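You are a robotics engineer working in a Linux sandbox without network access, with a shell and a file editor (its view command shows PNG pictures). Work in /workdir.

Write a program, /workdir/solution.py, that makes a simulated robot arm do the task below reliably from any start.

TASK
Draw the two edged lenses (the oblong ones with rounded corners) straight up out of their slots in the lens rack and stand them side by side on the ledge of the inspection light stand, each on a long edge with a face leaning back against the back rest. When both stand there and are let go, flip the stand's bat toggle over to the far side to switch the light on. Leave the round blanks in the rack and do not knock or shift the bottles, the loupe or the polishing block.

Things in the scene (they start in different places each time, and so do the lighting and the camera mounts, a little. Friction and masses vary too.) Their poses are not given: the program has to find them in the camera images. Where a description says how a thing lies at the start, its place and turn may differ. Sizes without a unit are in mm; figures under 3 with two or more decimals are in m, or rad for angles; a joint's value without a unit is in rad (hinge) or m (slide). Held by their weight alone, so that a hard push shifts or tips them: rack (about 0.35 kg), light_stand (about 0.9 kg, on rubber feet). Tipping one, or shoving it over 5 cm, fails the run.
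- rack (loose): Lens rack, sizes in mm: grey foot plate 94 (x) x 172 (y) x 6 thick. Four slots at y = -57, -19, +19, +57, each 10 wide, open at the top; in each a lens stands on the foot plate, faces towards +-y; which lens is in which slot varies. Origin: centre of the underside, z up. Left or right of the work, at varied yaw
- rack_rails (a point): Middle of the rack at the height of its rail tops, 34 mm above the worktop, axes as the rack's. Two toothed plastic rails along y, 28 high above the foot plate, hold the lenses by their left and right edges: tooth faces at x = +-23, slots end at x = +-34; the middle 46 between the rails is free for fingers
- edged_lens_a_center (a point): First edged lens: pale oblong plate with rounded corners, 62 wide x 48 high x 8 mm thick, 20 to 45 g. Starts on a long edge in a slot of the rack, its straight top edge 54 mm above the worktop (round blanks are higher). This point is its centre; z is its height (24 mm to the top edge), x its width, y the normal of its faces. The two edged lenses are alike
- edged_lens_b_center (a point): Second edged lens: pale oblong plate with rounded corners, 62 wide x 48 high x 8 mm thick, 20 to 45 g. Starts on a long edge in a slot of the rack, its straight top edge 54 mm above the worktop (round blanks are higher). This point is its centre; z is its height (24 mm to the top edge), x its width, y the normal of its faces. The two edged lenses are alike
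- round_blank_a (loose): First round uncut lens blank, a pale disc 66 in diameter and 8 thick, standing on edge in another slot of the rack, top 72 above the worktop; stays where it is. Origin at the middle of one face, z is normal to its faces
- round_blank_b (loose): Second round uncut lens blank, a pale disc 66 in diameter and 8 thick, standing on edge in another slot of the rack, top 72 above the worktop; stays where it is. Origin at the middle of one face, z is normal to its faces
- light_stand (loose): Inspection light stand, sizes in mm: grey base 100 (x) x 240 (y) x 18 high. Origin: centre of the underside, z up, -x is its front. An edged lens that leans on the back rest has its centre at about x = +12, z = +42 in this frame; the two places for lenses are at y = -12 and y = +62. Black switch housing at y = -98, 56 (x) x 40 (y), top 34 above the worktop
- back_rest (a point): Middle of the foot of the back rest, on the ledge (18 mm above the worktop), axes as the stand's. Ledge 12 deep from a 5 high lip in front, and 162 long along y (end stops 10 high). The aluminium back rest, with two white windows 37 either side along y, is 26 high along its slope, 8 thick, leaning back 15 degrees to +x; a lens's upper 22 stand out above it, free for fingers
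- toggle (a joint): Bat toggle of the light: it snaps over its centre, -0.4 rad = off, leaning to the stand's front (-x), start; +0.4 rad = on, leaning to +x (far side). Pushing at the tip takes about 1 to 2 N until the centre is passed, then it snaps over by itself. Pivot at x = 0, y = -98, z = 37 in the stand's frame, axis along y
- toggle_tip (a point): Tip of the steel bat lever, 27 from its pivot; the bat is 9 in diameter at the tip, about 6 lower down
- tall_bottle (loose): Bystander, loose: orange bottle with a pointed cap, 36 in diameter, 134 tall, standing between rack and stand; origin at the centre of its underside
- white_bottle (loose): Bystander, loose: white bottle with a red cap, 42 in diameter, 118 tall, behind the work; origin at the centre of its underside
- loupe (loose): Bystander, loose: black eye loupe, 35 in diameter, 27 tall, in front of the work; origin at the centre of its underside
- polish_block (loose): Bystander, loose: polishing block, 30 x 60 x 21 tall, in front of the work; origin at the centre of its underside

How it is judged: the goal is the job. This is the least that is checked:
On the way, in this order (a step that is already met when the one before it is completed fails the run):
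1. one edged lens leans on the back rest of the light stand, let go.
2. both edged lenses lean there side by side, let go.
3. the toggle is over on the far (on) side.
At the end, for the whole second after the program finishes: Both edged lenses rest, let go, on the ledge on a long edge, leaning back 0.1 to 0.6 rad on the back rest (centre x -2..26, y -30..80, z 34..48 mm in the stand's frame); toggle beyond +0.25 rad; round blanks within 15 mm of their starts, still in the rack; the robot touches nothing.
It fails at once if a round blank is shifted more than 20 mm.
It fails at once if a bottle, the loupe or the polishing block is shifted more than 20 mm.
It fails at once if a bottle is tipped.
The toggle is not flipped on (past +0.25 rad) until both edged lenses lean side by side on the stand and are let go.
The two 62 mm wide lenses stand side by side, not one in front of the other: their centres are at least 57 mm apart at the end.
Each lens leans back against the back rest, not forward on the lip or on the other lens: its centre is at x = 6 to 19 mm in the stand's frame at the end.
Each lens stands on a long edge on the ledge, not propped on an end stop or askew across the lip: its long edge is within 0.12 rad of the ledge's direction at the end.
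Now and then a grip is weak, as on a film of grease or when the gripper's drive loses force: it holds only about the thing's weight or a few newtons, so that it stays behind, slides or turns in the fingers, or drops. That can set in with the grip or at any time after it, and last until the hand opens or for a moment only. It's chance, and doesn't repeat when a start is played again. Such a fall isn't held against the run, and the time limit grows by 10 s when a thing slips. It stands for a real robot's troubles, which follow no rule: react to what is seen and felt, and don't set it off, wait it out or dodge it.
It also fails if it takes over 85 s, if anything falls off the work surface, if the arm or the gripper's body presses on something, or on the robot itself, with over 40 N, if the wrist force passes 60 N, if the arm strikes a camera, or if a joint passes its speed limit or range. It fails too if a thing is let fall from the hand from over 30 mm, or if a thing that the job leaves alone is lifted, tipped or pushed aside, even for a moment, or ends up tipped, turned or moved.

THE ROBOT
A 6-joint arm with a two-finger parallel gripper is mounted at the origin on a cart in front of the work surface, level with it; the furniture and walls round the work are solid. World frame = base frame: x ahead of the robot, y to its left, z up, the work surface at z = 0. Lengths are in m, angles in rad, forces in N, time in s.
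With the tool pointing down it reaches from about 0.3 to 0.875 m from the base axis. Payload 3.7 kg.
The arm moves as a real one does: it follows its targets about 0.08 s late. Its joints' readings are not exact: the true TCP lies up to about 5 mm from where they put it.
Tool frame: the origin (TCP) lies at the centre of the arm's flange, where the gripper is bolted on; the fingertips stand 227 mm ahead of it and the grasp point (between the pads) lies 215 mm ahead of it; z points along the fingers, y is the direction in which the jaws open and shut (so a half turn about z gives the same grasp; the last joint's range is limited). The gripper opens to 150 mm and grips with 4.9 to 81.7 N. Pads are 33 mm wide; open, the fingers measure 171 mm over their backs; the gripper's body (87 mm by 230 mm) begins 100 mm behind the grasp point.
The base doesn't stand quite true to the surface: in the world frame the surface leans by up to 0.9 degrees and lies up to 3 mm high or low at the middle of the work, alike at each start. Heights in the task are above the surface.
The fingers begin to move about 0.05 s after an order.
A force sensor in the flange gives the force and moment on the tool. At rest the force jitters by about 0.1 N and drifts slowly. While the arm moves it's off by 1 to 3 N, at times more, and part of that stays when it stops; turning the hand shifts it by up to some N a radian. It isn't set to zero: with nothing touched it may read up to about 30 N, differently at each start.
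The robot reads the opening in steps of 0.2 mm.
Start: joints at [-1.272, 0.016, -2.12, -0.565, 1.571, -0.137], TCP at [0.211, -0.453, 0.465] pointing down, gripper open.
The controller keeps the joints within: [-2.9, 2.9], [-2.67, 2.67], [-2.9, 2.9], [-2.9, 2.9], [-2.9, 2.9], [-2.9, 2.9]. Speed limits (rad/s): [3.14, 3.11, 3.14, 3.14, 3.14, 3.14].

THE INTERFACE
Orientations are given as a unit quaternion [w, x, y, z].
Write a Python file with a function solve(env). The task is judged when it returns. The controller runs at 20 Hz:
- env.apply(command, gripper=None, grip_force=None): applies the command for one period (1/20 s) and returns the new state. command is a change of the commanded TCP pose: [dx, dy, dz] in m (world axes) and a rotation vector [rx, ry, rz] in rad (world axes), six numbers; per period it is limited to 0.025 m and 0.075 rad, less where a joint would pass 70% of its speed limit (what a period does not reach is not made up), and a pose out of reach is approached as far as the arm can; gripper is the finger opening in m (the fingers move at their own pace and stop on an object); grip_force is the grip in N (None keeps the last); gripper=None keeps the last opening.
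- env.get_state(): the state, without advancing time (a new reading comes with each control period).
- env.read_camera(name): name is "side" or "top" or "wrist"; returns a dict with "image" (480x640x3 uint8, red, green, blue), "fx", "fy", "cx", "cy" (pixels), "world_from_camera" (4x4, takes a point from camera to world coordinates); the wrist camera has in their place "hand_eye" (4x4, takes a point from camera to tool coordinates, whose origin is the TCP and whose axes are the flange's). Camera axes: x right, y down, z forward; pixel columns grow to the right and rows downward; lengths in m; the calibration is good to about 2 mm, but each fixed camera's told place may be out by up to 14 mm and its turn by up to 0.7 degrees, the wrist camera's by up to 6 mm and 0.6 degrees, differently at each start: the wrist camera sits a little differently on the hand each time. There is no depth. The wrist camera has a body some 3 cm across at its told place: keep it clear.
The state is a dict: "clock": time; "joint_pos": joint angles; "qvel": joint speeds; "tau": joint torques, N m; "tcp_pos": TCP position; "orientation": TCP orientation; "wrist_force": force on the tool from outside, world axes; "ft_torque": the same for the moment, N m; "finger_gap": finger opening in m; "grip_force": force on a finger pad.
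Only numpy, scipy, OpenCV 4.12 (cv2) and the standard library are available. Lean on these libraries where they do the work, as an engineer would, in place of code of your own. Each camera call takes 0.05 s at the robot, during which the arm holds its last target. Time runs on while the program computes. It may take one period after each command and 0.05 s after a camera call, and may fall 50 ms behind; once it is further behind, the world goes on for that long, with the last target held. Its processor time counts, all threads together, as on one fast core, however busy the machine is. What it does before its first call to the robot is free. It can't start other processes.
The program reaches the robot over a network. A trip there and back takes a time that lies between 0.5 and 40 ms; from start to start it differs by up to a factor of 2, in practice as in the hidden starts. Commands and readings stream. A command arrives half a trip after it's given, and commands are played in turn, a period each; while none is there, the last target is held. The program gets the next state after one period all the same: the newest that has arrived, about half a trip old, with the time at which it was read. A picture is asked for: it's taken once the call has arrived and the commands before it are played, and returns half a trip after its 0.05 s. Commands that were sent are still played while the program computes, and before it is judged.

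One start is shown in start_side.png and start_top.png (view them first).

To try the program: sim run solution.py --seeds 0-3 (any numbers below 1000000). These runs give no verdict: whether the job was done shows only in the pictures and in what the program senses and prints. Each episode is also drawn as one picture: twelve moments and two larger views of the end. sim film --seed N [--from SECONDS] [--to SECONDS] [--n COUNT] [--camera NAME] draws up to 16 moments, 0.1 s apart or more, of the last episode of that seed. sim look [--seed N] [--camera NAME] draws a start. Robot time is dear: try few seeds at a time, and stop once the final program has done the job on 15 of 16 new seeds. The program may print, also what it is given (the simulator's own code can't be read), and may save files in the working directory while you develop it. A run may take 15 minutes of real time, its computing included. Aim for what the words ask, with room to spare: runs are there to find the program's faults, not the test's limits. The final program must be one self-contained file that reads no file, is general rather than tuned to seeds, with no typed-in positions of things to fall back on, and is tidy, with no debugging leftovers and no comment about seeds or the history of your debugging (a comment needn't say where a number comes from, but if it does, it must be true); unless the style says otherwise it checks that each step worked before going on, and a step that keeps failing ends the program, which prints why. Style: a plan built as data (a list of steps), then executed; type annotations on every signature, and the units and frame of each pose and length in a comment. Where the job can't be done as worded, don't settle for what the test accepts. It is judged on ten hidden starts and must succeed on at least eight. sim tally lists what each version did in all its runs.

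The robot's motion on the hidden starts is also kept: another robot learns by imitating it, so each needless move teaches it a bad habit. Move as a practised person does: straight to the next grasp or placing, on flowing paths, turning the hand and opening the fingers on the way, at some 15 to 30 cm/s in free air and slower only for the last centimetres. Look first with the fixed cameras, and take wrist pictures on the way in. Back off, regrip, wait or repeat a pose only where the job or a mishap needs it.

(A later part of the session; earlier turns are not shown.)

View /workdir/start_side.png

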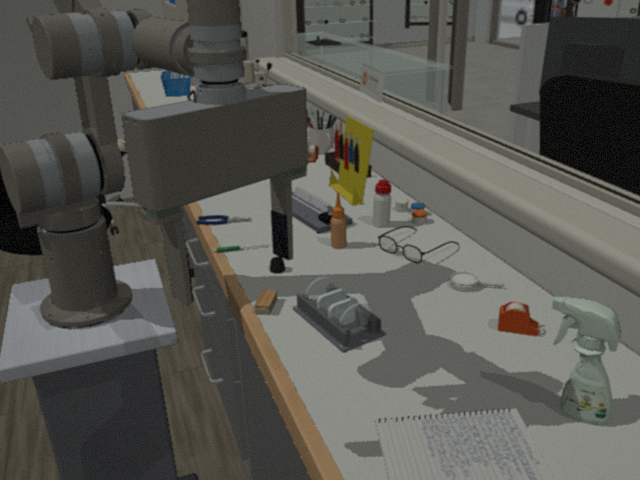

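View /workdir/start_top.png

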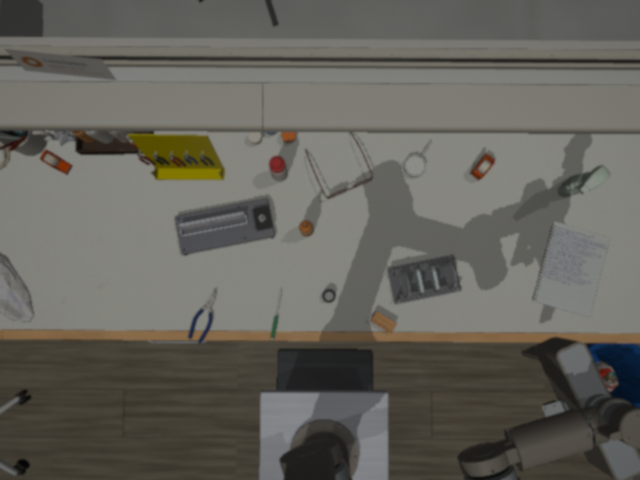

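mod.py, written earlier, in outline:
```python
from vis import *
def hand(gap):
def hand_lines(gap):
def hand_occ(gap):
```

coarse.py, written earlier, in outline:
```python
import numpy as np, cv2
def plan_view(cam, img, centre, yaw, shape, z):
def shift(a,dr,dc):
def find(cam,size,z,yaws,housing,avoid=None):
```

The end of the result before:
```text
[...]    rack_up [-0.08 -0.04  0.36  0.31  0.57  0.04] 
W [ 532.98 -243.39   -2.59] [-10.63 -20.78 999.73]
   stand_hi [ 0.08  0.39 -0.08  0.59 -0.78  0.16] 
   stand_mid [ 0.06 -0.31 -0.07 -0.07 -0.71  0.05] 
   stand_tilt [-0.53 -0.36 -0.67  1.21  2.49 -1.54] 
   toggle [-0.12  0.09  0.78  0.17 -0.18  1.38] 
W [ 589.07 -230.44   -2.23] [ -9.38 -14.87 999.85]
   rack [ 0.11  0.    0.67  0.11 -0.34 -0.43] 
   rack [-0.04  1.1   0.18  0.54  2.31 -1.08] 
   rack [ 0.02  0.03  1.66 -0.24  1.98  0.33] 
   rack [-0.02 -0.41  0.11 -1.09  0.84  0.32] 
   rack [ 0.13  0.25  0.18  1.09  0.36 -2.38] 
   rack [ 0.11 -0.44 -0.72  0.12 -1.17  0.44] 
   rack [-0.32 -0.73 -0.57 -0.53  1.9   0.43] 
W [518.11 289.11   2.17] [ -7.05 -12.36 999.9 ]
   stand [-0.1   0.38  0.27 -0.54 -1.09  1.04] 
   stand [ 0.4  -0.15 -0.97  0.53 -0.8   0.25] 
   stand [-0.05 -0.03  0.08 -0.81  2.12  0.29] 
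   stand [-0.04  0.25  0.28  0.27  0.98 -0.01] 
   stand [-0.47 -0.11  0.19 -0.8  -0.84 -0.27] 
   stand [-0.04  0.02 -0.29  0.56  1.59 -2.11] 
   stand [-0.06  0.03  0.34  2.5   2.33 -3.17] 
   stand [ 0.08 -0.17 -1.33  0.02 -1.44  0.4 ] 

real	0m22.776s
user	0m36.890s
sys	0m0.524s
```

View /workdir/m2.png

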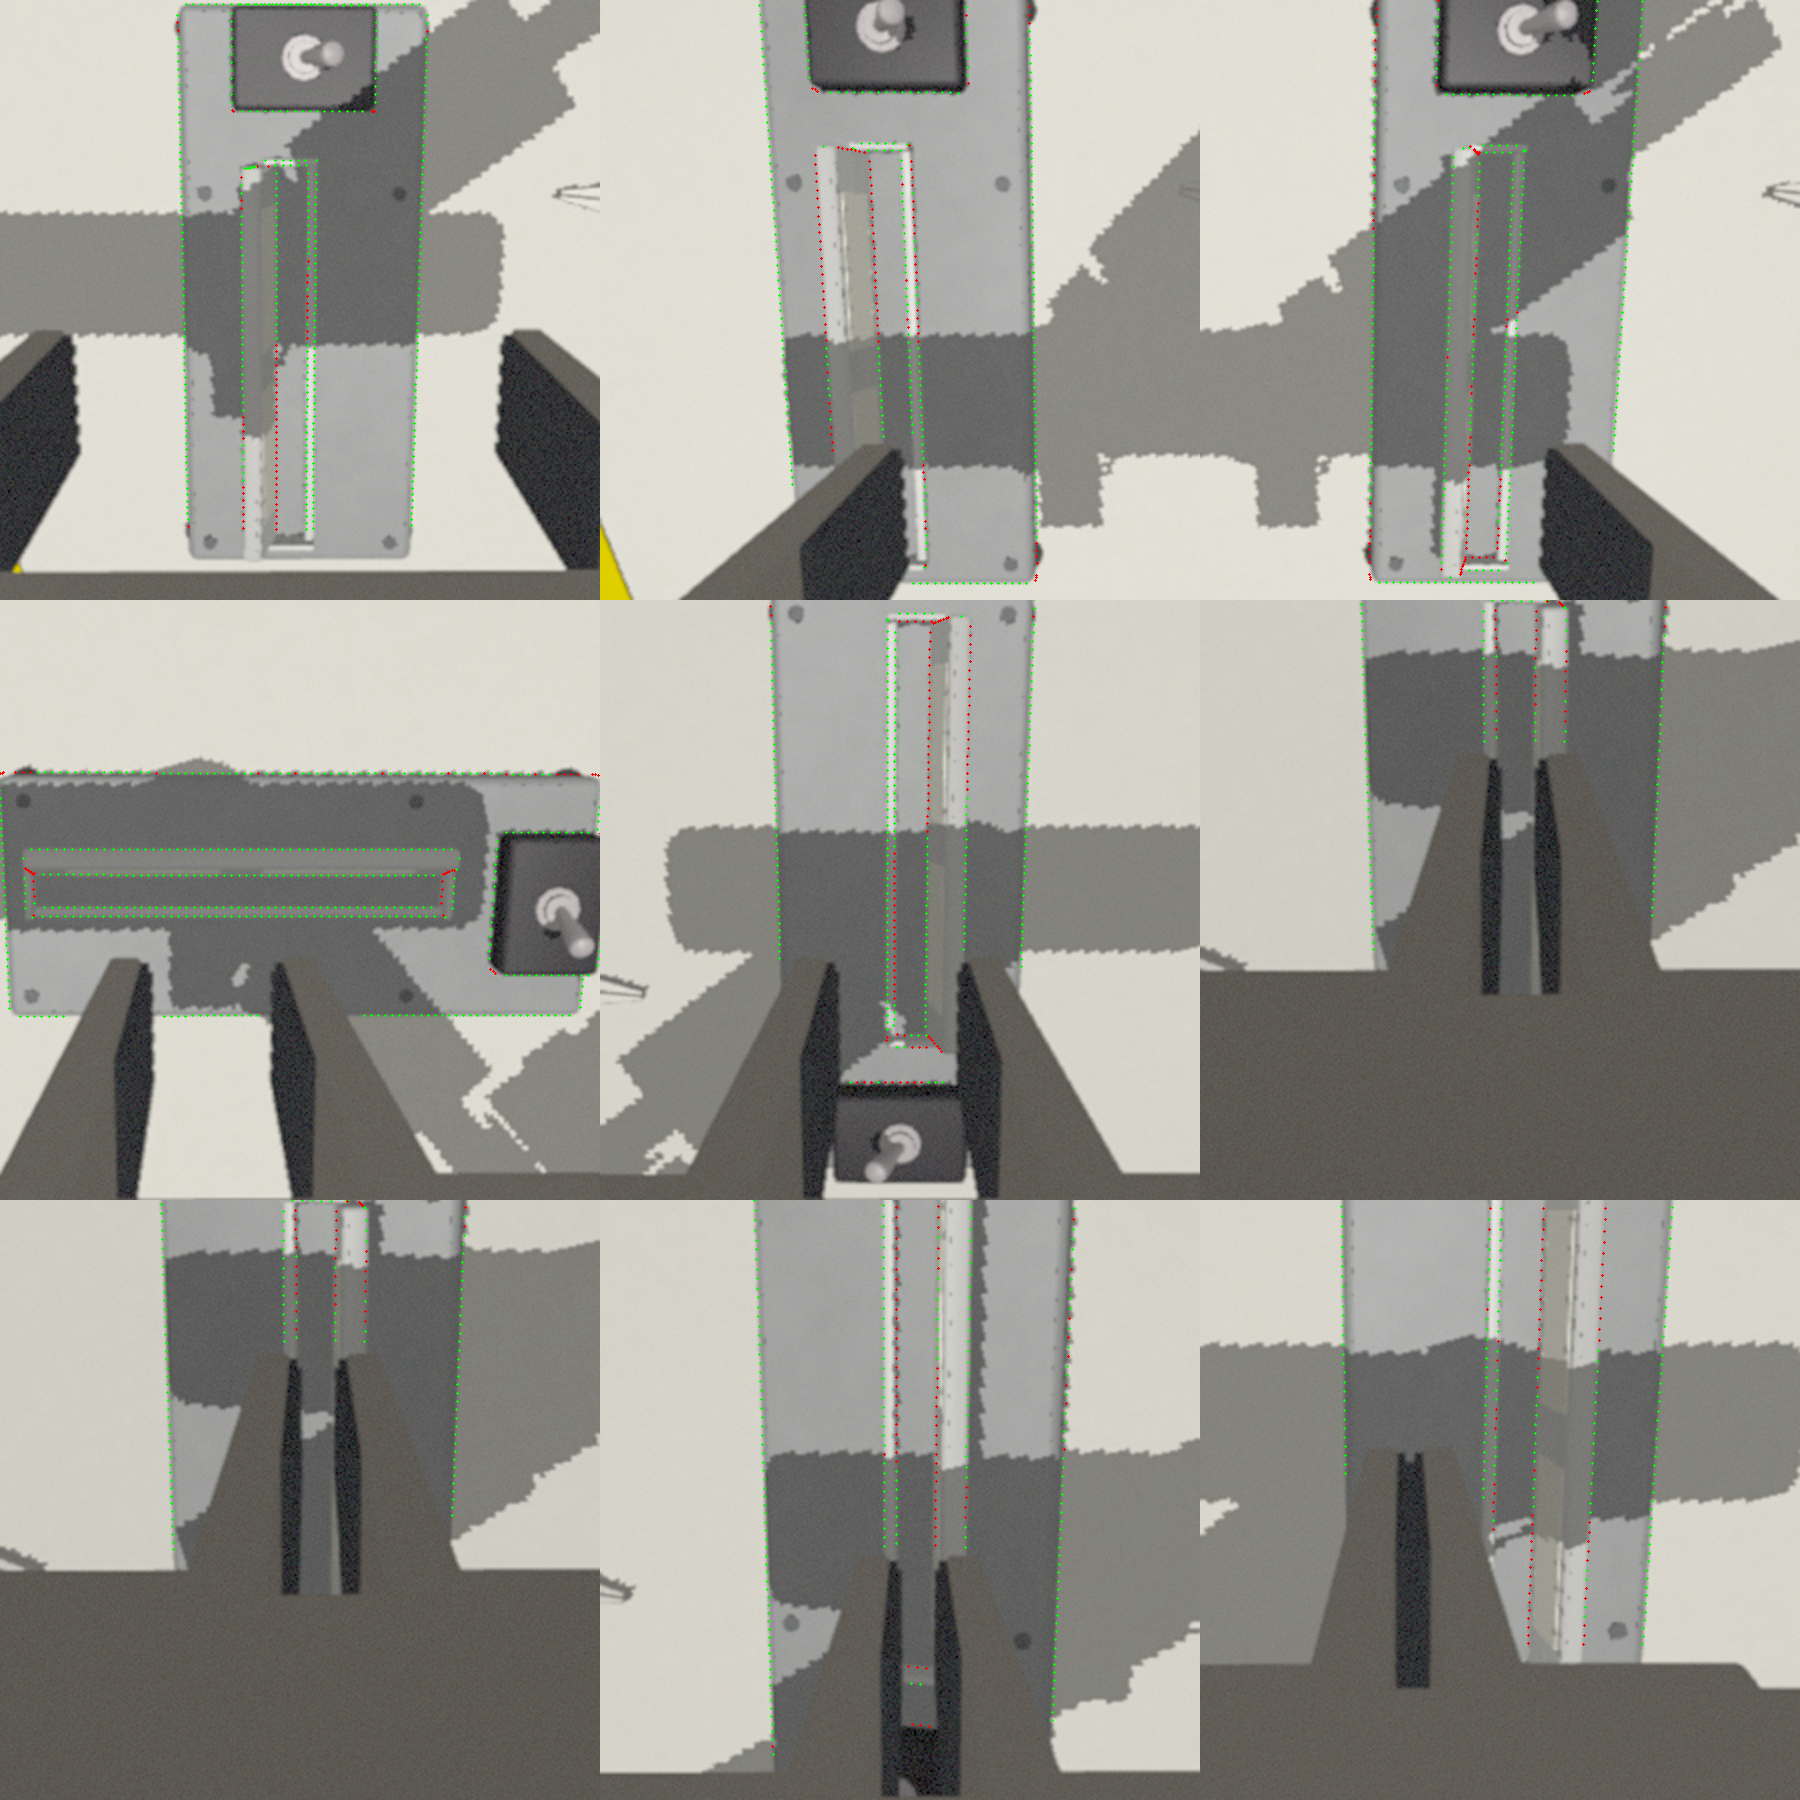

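```bash
cd /workdir; cat > t6.py <<'E'
from mod import *
import pickle
np.set_printoptions(precision=2,suppress=True,linewidth=170)
def lgrad(g,K,T,P,dy):
    lg=np.log(g+5)
    def s(d):
        u=proj(K,mv(T,P[None]+np.stack([0*dy,dy+d,0*dy],1)[:,None])).astype('f');return cv2.remap(lg,u,None,cv2.INTER_LINEAR)
    return s
def bar(g,K,T,P,half,occ):
    eye=inv(T)[:3,3];P=P[~hidden(P,eye,[inv(T)@o for o in occ])]
    if len(P)<5: return np.nan
    s=lgrad(g,K,T,P,np.arange(-.003,.0031,.0003))
    a=s(-half+.001)-s(-half-.001);b=s(half-.001)-s(half+.001)
    f=lambda v:np.tanh(v/.08).mean(1)
    return (np.minimum(f(a),f(b))/2+(f(a)+f(b))/4).max()
x=np.linspace(-.02,.02,25)
for n in (475,537,521):
    D=pickle.load(open(f'data/p{1+(n==521)}_{n}.pkl','rb'));S=D['shots']
    ref=hand_eye([S[i] for i in ((1,2,3,7) if n!=521 else (0,1,4,8))])
    for k in ([[0],[2],[3],[7],[0,2],[2,3]] if n!=521 else [[1],[4],[5],[4,5],[10]]):
        H=hand_eye([S[i] for i in k]);print(n,k,tw(pose([0,0,-.227])@H@inv(ref)@pose([0,0,.227]))*1000)
    HE=pose([.003,0,0])@ref;c0=D['rk'];W=pose([c0[1],c0[2],0],[0,0,c0[3]])
    for i in ((1,2,3,4,5) if n!=521 else range(7)):
        s=S[i];c=s['cam'];K=Kof(c);g=gray(c);occ=[inv(ref)@o for o in hand_occ(s['b']['finger_gap'])]
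        T=search(g,K,inv(tcp(s['b'])@HE)@W,RACK,occ,45);T,_=fit(g,K,T,RACK,occ,[.01,.01,.005,.01,.01,.05])
        e=np.array([bar(g,K,T,np.c_[x,0*x+y,0*x+.054],.004,occ) for y in (-.057,-.019,.019,.057)])
        b=np.array([bar(g,K,T,np.c_[x,0*x+y,.039+np.sqrt(.033**2-x*x)],.0022,occ) for y in (-.057,-.019,.019,.057)])
        print('   ',e,b,e-b)
E
python3 t6.py
```

```text
475 [0] [ 0.01 -0.    0.04  0.    0.44  0.1 ]
475 [2] [-0.08  0.   -0.06 -0.12 -1.04  0.78]
475 [3] [-0.02  0.01 -0.08 -0.13 -0.66  1.16]
475 [7] [ 0.04  0.03 -0.04 -0.61  0.1   1.88]
475 [0, 2] [-0.01 -0.01  0.03  0.04  0.08  0.05]
475 [2, 3] [-0.05  0.   -0.05 -0.03 -0.71  0.46]
    [-0.2  -0.14  1.    1.  ] [0.94 0.36 0.97 0.94] [-1.14 -0.5   0.03  0.06]
    [-0.14 -0.04  1.    1.  ] [ 0.12 -0.01  0.92  0.9 ] [-0.25 -0.03  0.08  0.1 ]
    [-0.07   nan  1.    1.  ] [-0.09   nan  0.8   0.64] [0.01  nan 0.2  0.36]
    [-0.16 -0.07  1.    1.  ] [0.   0.21  nan 0.84] [-0.16 -0.28   nan  0.16]
    [-0.08 -0.27  1.    1.  ] [-0.03  0.17  0.94  0.92] [-0.04 -0.44  0.06  0.08]
537 [0] [-0.    0.03 -0.03  0.65  0.05  0.58]
537 [2] [-0.02 -0.02 -0.03  0.34 -0.31 -0.03]
537 [3] [-0.05 -0.01 -0.04  0.27 -0.61  0.37]
537 [7] [ 0.01 -0.06 -0.02  0.83 -0.06  1.65]
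537 [0, 2] [-0.01  0.02 -0.01 -0.17 -0.02  0.15]
537 [2, 3] [-0.03 -0.   -0.01  0.1  -0.31  0.68]
    [ 0.83  1.   -0.    0.15] [ 0.46  0.79 -0.04 -0.03] [0.38 0.21 0.04 0.18]
    [0.83 0.87 0.29 0.17] [0.5  0.54 0.23 0.01] [0.33 0.34 0.06 0.16]
    [0.88  nan 0.24 0.08] [0.36  nan 0.31 0.06] [ 0.52   nan -0.07  0.02]
    [0.9  0.95 0.07 0.13] [0.43 0.59  nan 0.03] [0.47 0.36  nan 0.1 ]
    [0.75 0.81 0.   0.12] [ 0.84  0.44  0.21 -0.03] [-0.09  0.37 -0.21  0.14]
521 [1] [-0.01  0.03 -0.26  0.83 -1.41  1.11]
521 [4] [ 0.04 -0.02 -0.72  0.2  -2.38 -0.05]
521 [5] [-0.13 -0.02 -0.77  0.59 -4.12  1.1 ]
521 [4, 5] [ 0.02 -0.02 -0.6   0.36 -2.01  0.58]
521 [10] [-0.06 -0.01 -0.72 -0.07 -3.21  0.33]
    [0.51 1.   0.41 0.16] [0.4  0.67 0.31 0.07] [0.11 0.33 0.1  0.09]
    [ 1.    1.   -0.13 -0.23] [ 0.03  0.49  0.21 -0.02] [ 0.97  0.51 -0.34 -0.21]
    [1.   1.   0.26 0.55] [ 0.94  0.84  0.04 -0.11] [0.06 0.16 0.22 0.66]
    [1.   1.   0.14 0.2 ] [ 0.82  0.91  0.35 -0.02] [ 0.18  0.09 -0.22  0.22]
    [ 0.88  0.7   0.24 -0.03] [ 0.22  0.37  0.02 -0.28] [0.66 0.33 0.22 0.25]
    [0.44 0.76 0.39 0.79] [ 0.16  0.17  0.3  -0.03] [0.28 0.59 0.09 0.82]
    [1.    nan  nan 0.09] [ 0.41   nan   nan -0.18] [0.59  nan  nan 0.27]
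```

```bash
cd /workdir; python3 - <<'E'
s=open('t6.py').read()
s=s.replace("    for k in ([[0]","    for k in [] and ([[0]")
s=s.replace("print('   ',e,b,e-b)","""im=np.log(c['image'].astype('f')+2);t=im[...,1]-(im[...,0]+im[...,2])/2;col=[];off=[]
        for y in (-.057,-.019,.019,.057):
            P=np.c_[x,0*x+y,0*x+.054];P=P[~hidden(P,inv(T)[:3,3],[inv(T)@o for o in occ])]
            if len(P)<3: col.append(np.nan);continue
            u=proj(K,mv(T,P[None]+np.array([[0,d,0] for d in np.linspace(-.0025,.0025,7)])[:,None])).astype('f');col.append(cv2.remap(t,u,None,1).mean()*100)
        print('   ',e,b,np.array(col))""").replace("np.arange(-.003,.0031,.0003)","np.arange(-1,1.01,.05)*(.002 if half>.003 else .006)")
s+='''
import coarse,glob
cam=pickle.load(open(glob.glob('data/s0_0*')[0],'rb'))['top'];K=Kof(cam);out=[]
for f in ['start_top.png']+[f'pics/look_{i}.png' for i in range(5,17)]+[475,537,521]:
    if isinstance(f,int): cam=pickle.load(open(f'data/p{1+(f==521)}_{f}.pkl','rb'))['top']
    else: cam['image']=cv2.imread(f)[...,::-1].copy()
    st,rk=coarse.both(cam);g=gray(cam);T=inv(cam['world_from_camera'])@pose([rk[1],rk[2],0],[0,0,rk[3]])
    T,_=fit(g,K,T,RACK[:1],[],[.01,.01,.0001,.0001,.0001,.05],(3,2))
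    X,Y=np.meshgrid(np.linspace(-.05,.05,101),np.linspace(-.09,.09,181),indexing='ij')
    u=proj(K,mv(T,np.stack([X,Y,0*X+.054],-1))).astype('f');v=cv2.remap(cam['image'],u,None,cv2.INTER_CUBIC);out.append(v[...,::-1])
    pr=v[35:66].mean((0,2));print(f,np.array([pr[90+y-3:90+y+4].max() for y in (-57,-19,19,57)]))
cv2.imwrite('m.png',cv2.resize(np.vstack([np.hstack(out[i:i+4]) for i in range(0,16,4)]),None,fx=2,fy=2))
'''
open('t7.py','w').write(s)
E
python3 t7.py
```

View /workdir/m.png

```text
    [-0.27 -0.29  1.    1.  ] [0.99 0.98 0.97 0.94] [3.08 3.42 3.64 2.57]
    [-0.19 -0.37  1.    1.  ] [0.98 0.97 0.92 0.9 ] [2.87 2.94 3.58 1.93]
    [-0.07   nan  1.    1.  ] [0.06  nan 0.8  0.86] [2.64  nan 3.67 1.21]
    [-0.16 -0.07  1.    1.  ] [0.7  0.99  nan 0.84] [2.69 3.02 3.3  1.73]
    [-0.17 -0.27  1.    1.  ] [0.99 0.99 0.94 0.92] [2.94 3.26 3.58 2.37]
    [0.84 1.   0.   0.07] [ 0.7   0.81  0.19 -0.01] [3.86 3.77 3.13 2.66]
    [ 0.83  0.87  0.29 -0.04] [0.52 0.54 0.23 0.23] [3.83 3.92 2.76 2.41]
    [0.88  nan 0.25 0.01] [0.6   nan 0.31 0.33] [4.    nan 2.59 2.31]
    [ 0.9   0.95 -0.01 -0.05] [0.55 0.59  nan 0.35] [3.95 3.71 3.17 2.53]
    [ 0.75  0.81  0.   -0.01] [0.84 0.55 0.21 0.  ] [3.87 3.99 3.23 2.78]
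    [0.51 1.   0.04 0.08] [0.4  0.67 0.31 0.32] [4.22 4.38 2.31 0.88]
    [ 1.    1.   -0.13 -0.23] [ 0.73  0.8   0.21 -0.02] [4.13 3.21 2.   2.74]
    [1.   1.   0.24 0.54] [0.94 0.84 0.52 0.33] [2.4  2.54 1.52 1.85]
    [ 1.    1.    0.14 -0.22] [0.82 0.91 0.35 0.19] [3.67 3.2  2.28 0.73]
    [ 0.88  0.7   0.07 -0.27] [0.61 0.37 0.18 0.23] [4.14 4.35 2.4  2.43]
    [0.44 0.76 0.39 0.23] [0.23 0.21 0.3  0.48] [4.36 4.23 2.2  2.12]
    [1.    nan  nan 0.07] [0.74  nan  nan 0.29] [4.11  nan  nan 0.46]
start_top.png [ 69.68 126.91 126.28  70.88]
pics/look_5.png [ 85.67  94.3  154.94 155.27]
pics/look_6.png [158.62 160.69  78.09  61.52]
pics/look_7.png [126.16 147.99 126.99 147.03]
pics/look_8.png [ 74.37 143.16  74.72 136.81]
pics/look_9.png [127.45 105.1  127.65 106.13]
pics/look_10.png [129.96 129.91  72.39  81.88]
pics/look_11.png [150.33 111.13 150.74 110.12]
pics/look_12.png [145.45  95.62  89.14 145.01]
pics/look_13.png [ 99.47 156.82 155.13  91.81]
pics/look_14.png [ 84.44  83.68 136.8  138.  ]
pics/look_15.png [146.62  98.17 146.65 100.08]
pics/look_16.png [160.87  87.52 161.94  87.81]
475 [ 83.43  99.28 154.7  155.7 ]
537 [159.71 159.6  103.2  106.73]
521 [158.76 160.72  80.87  69.26]
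```

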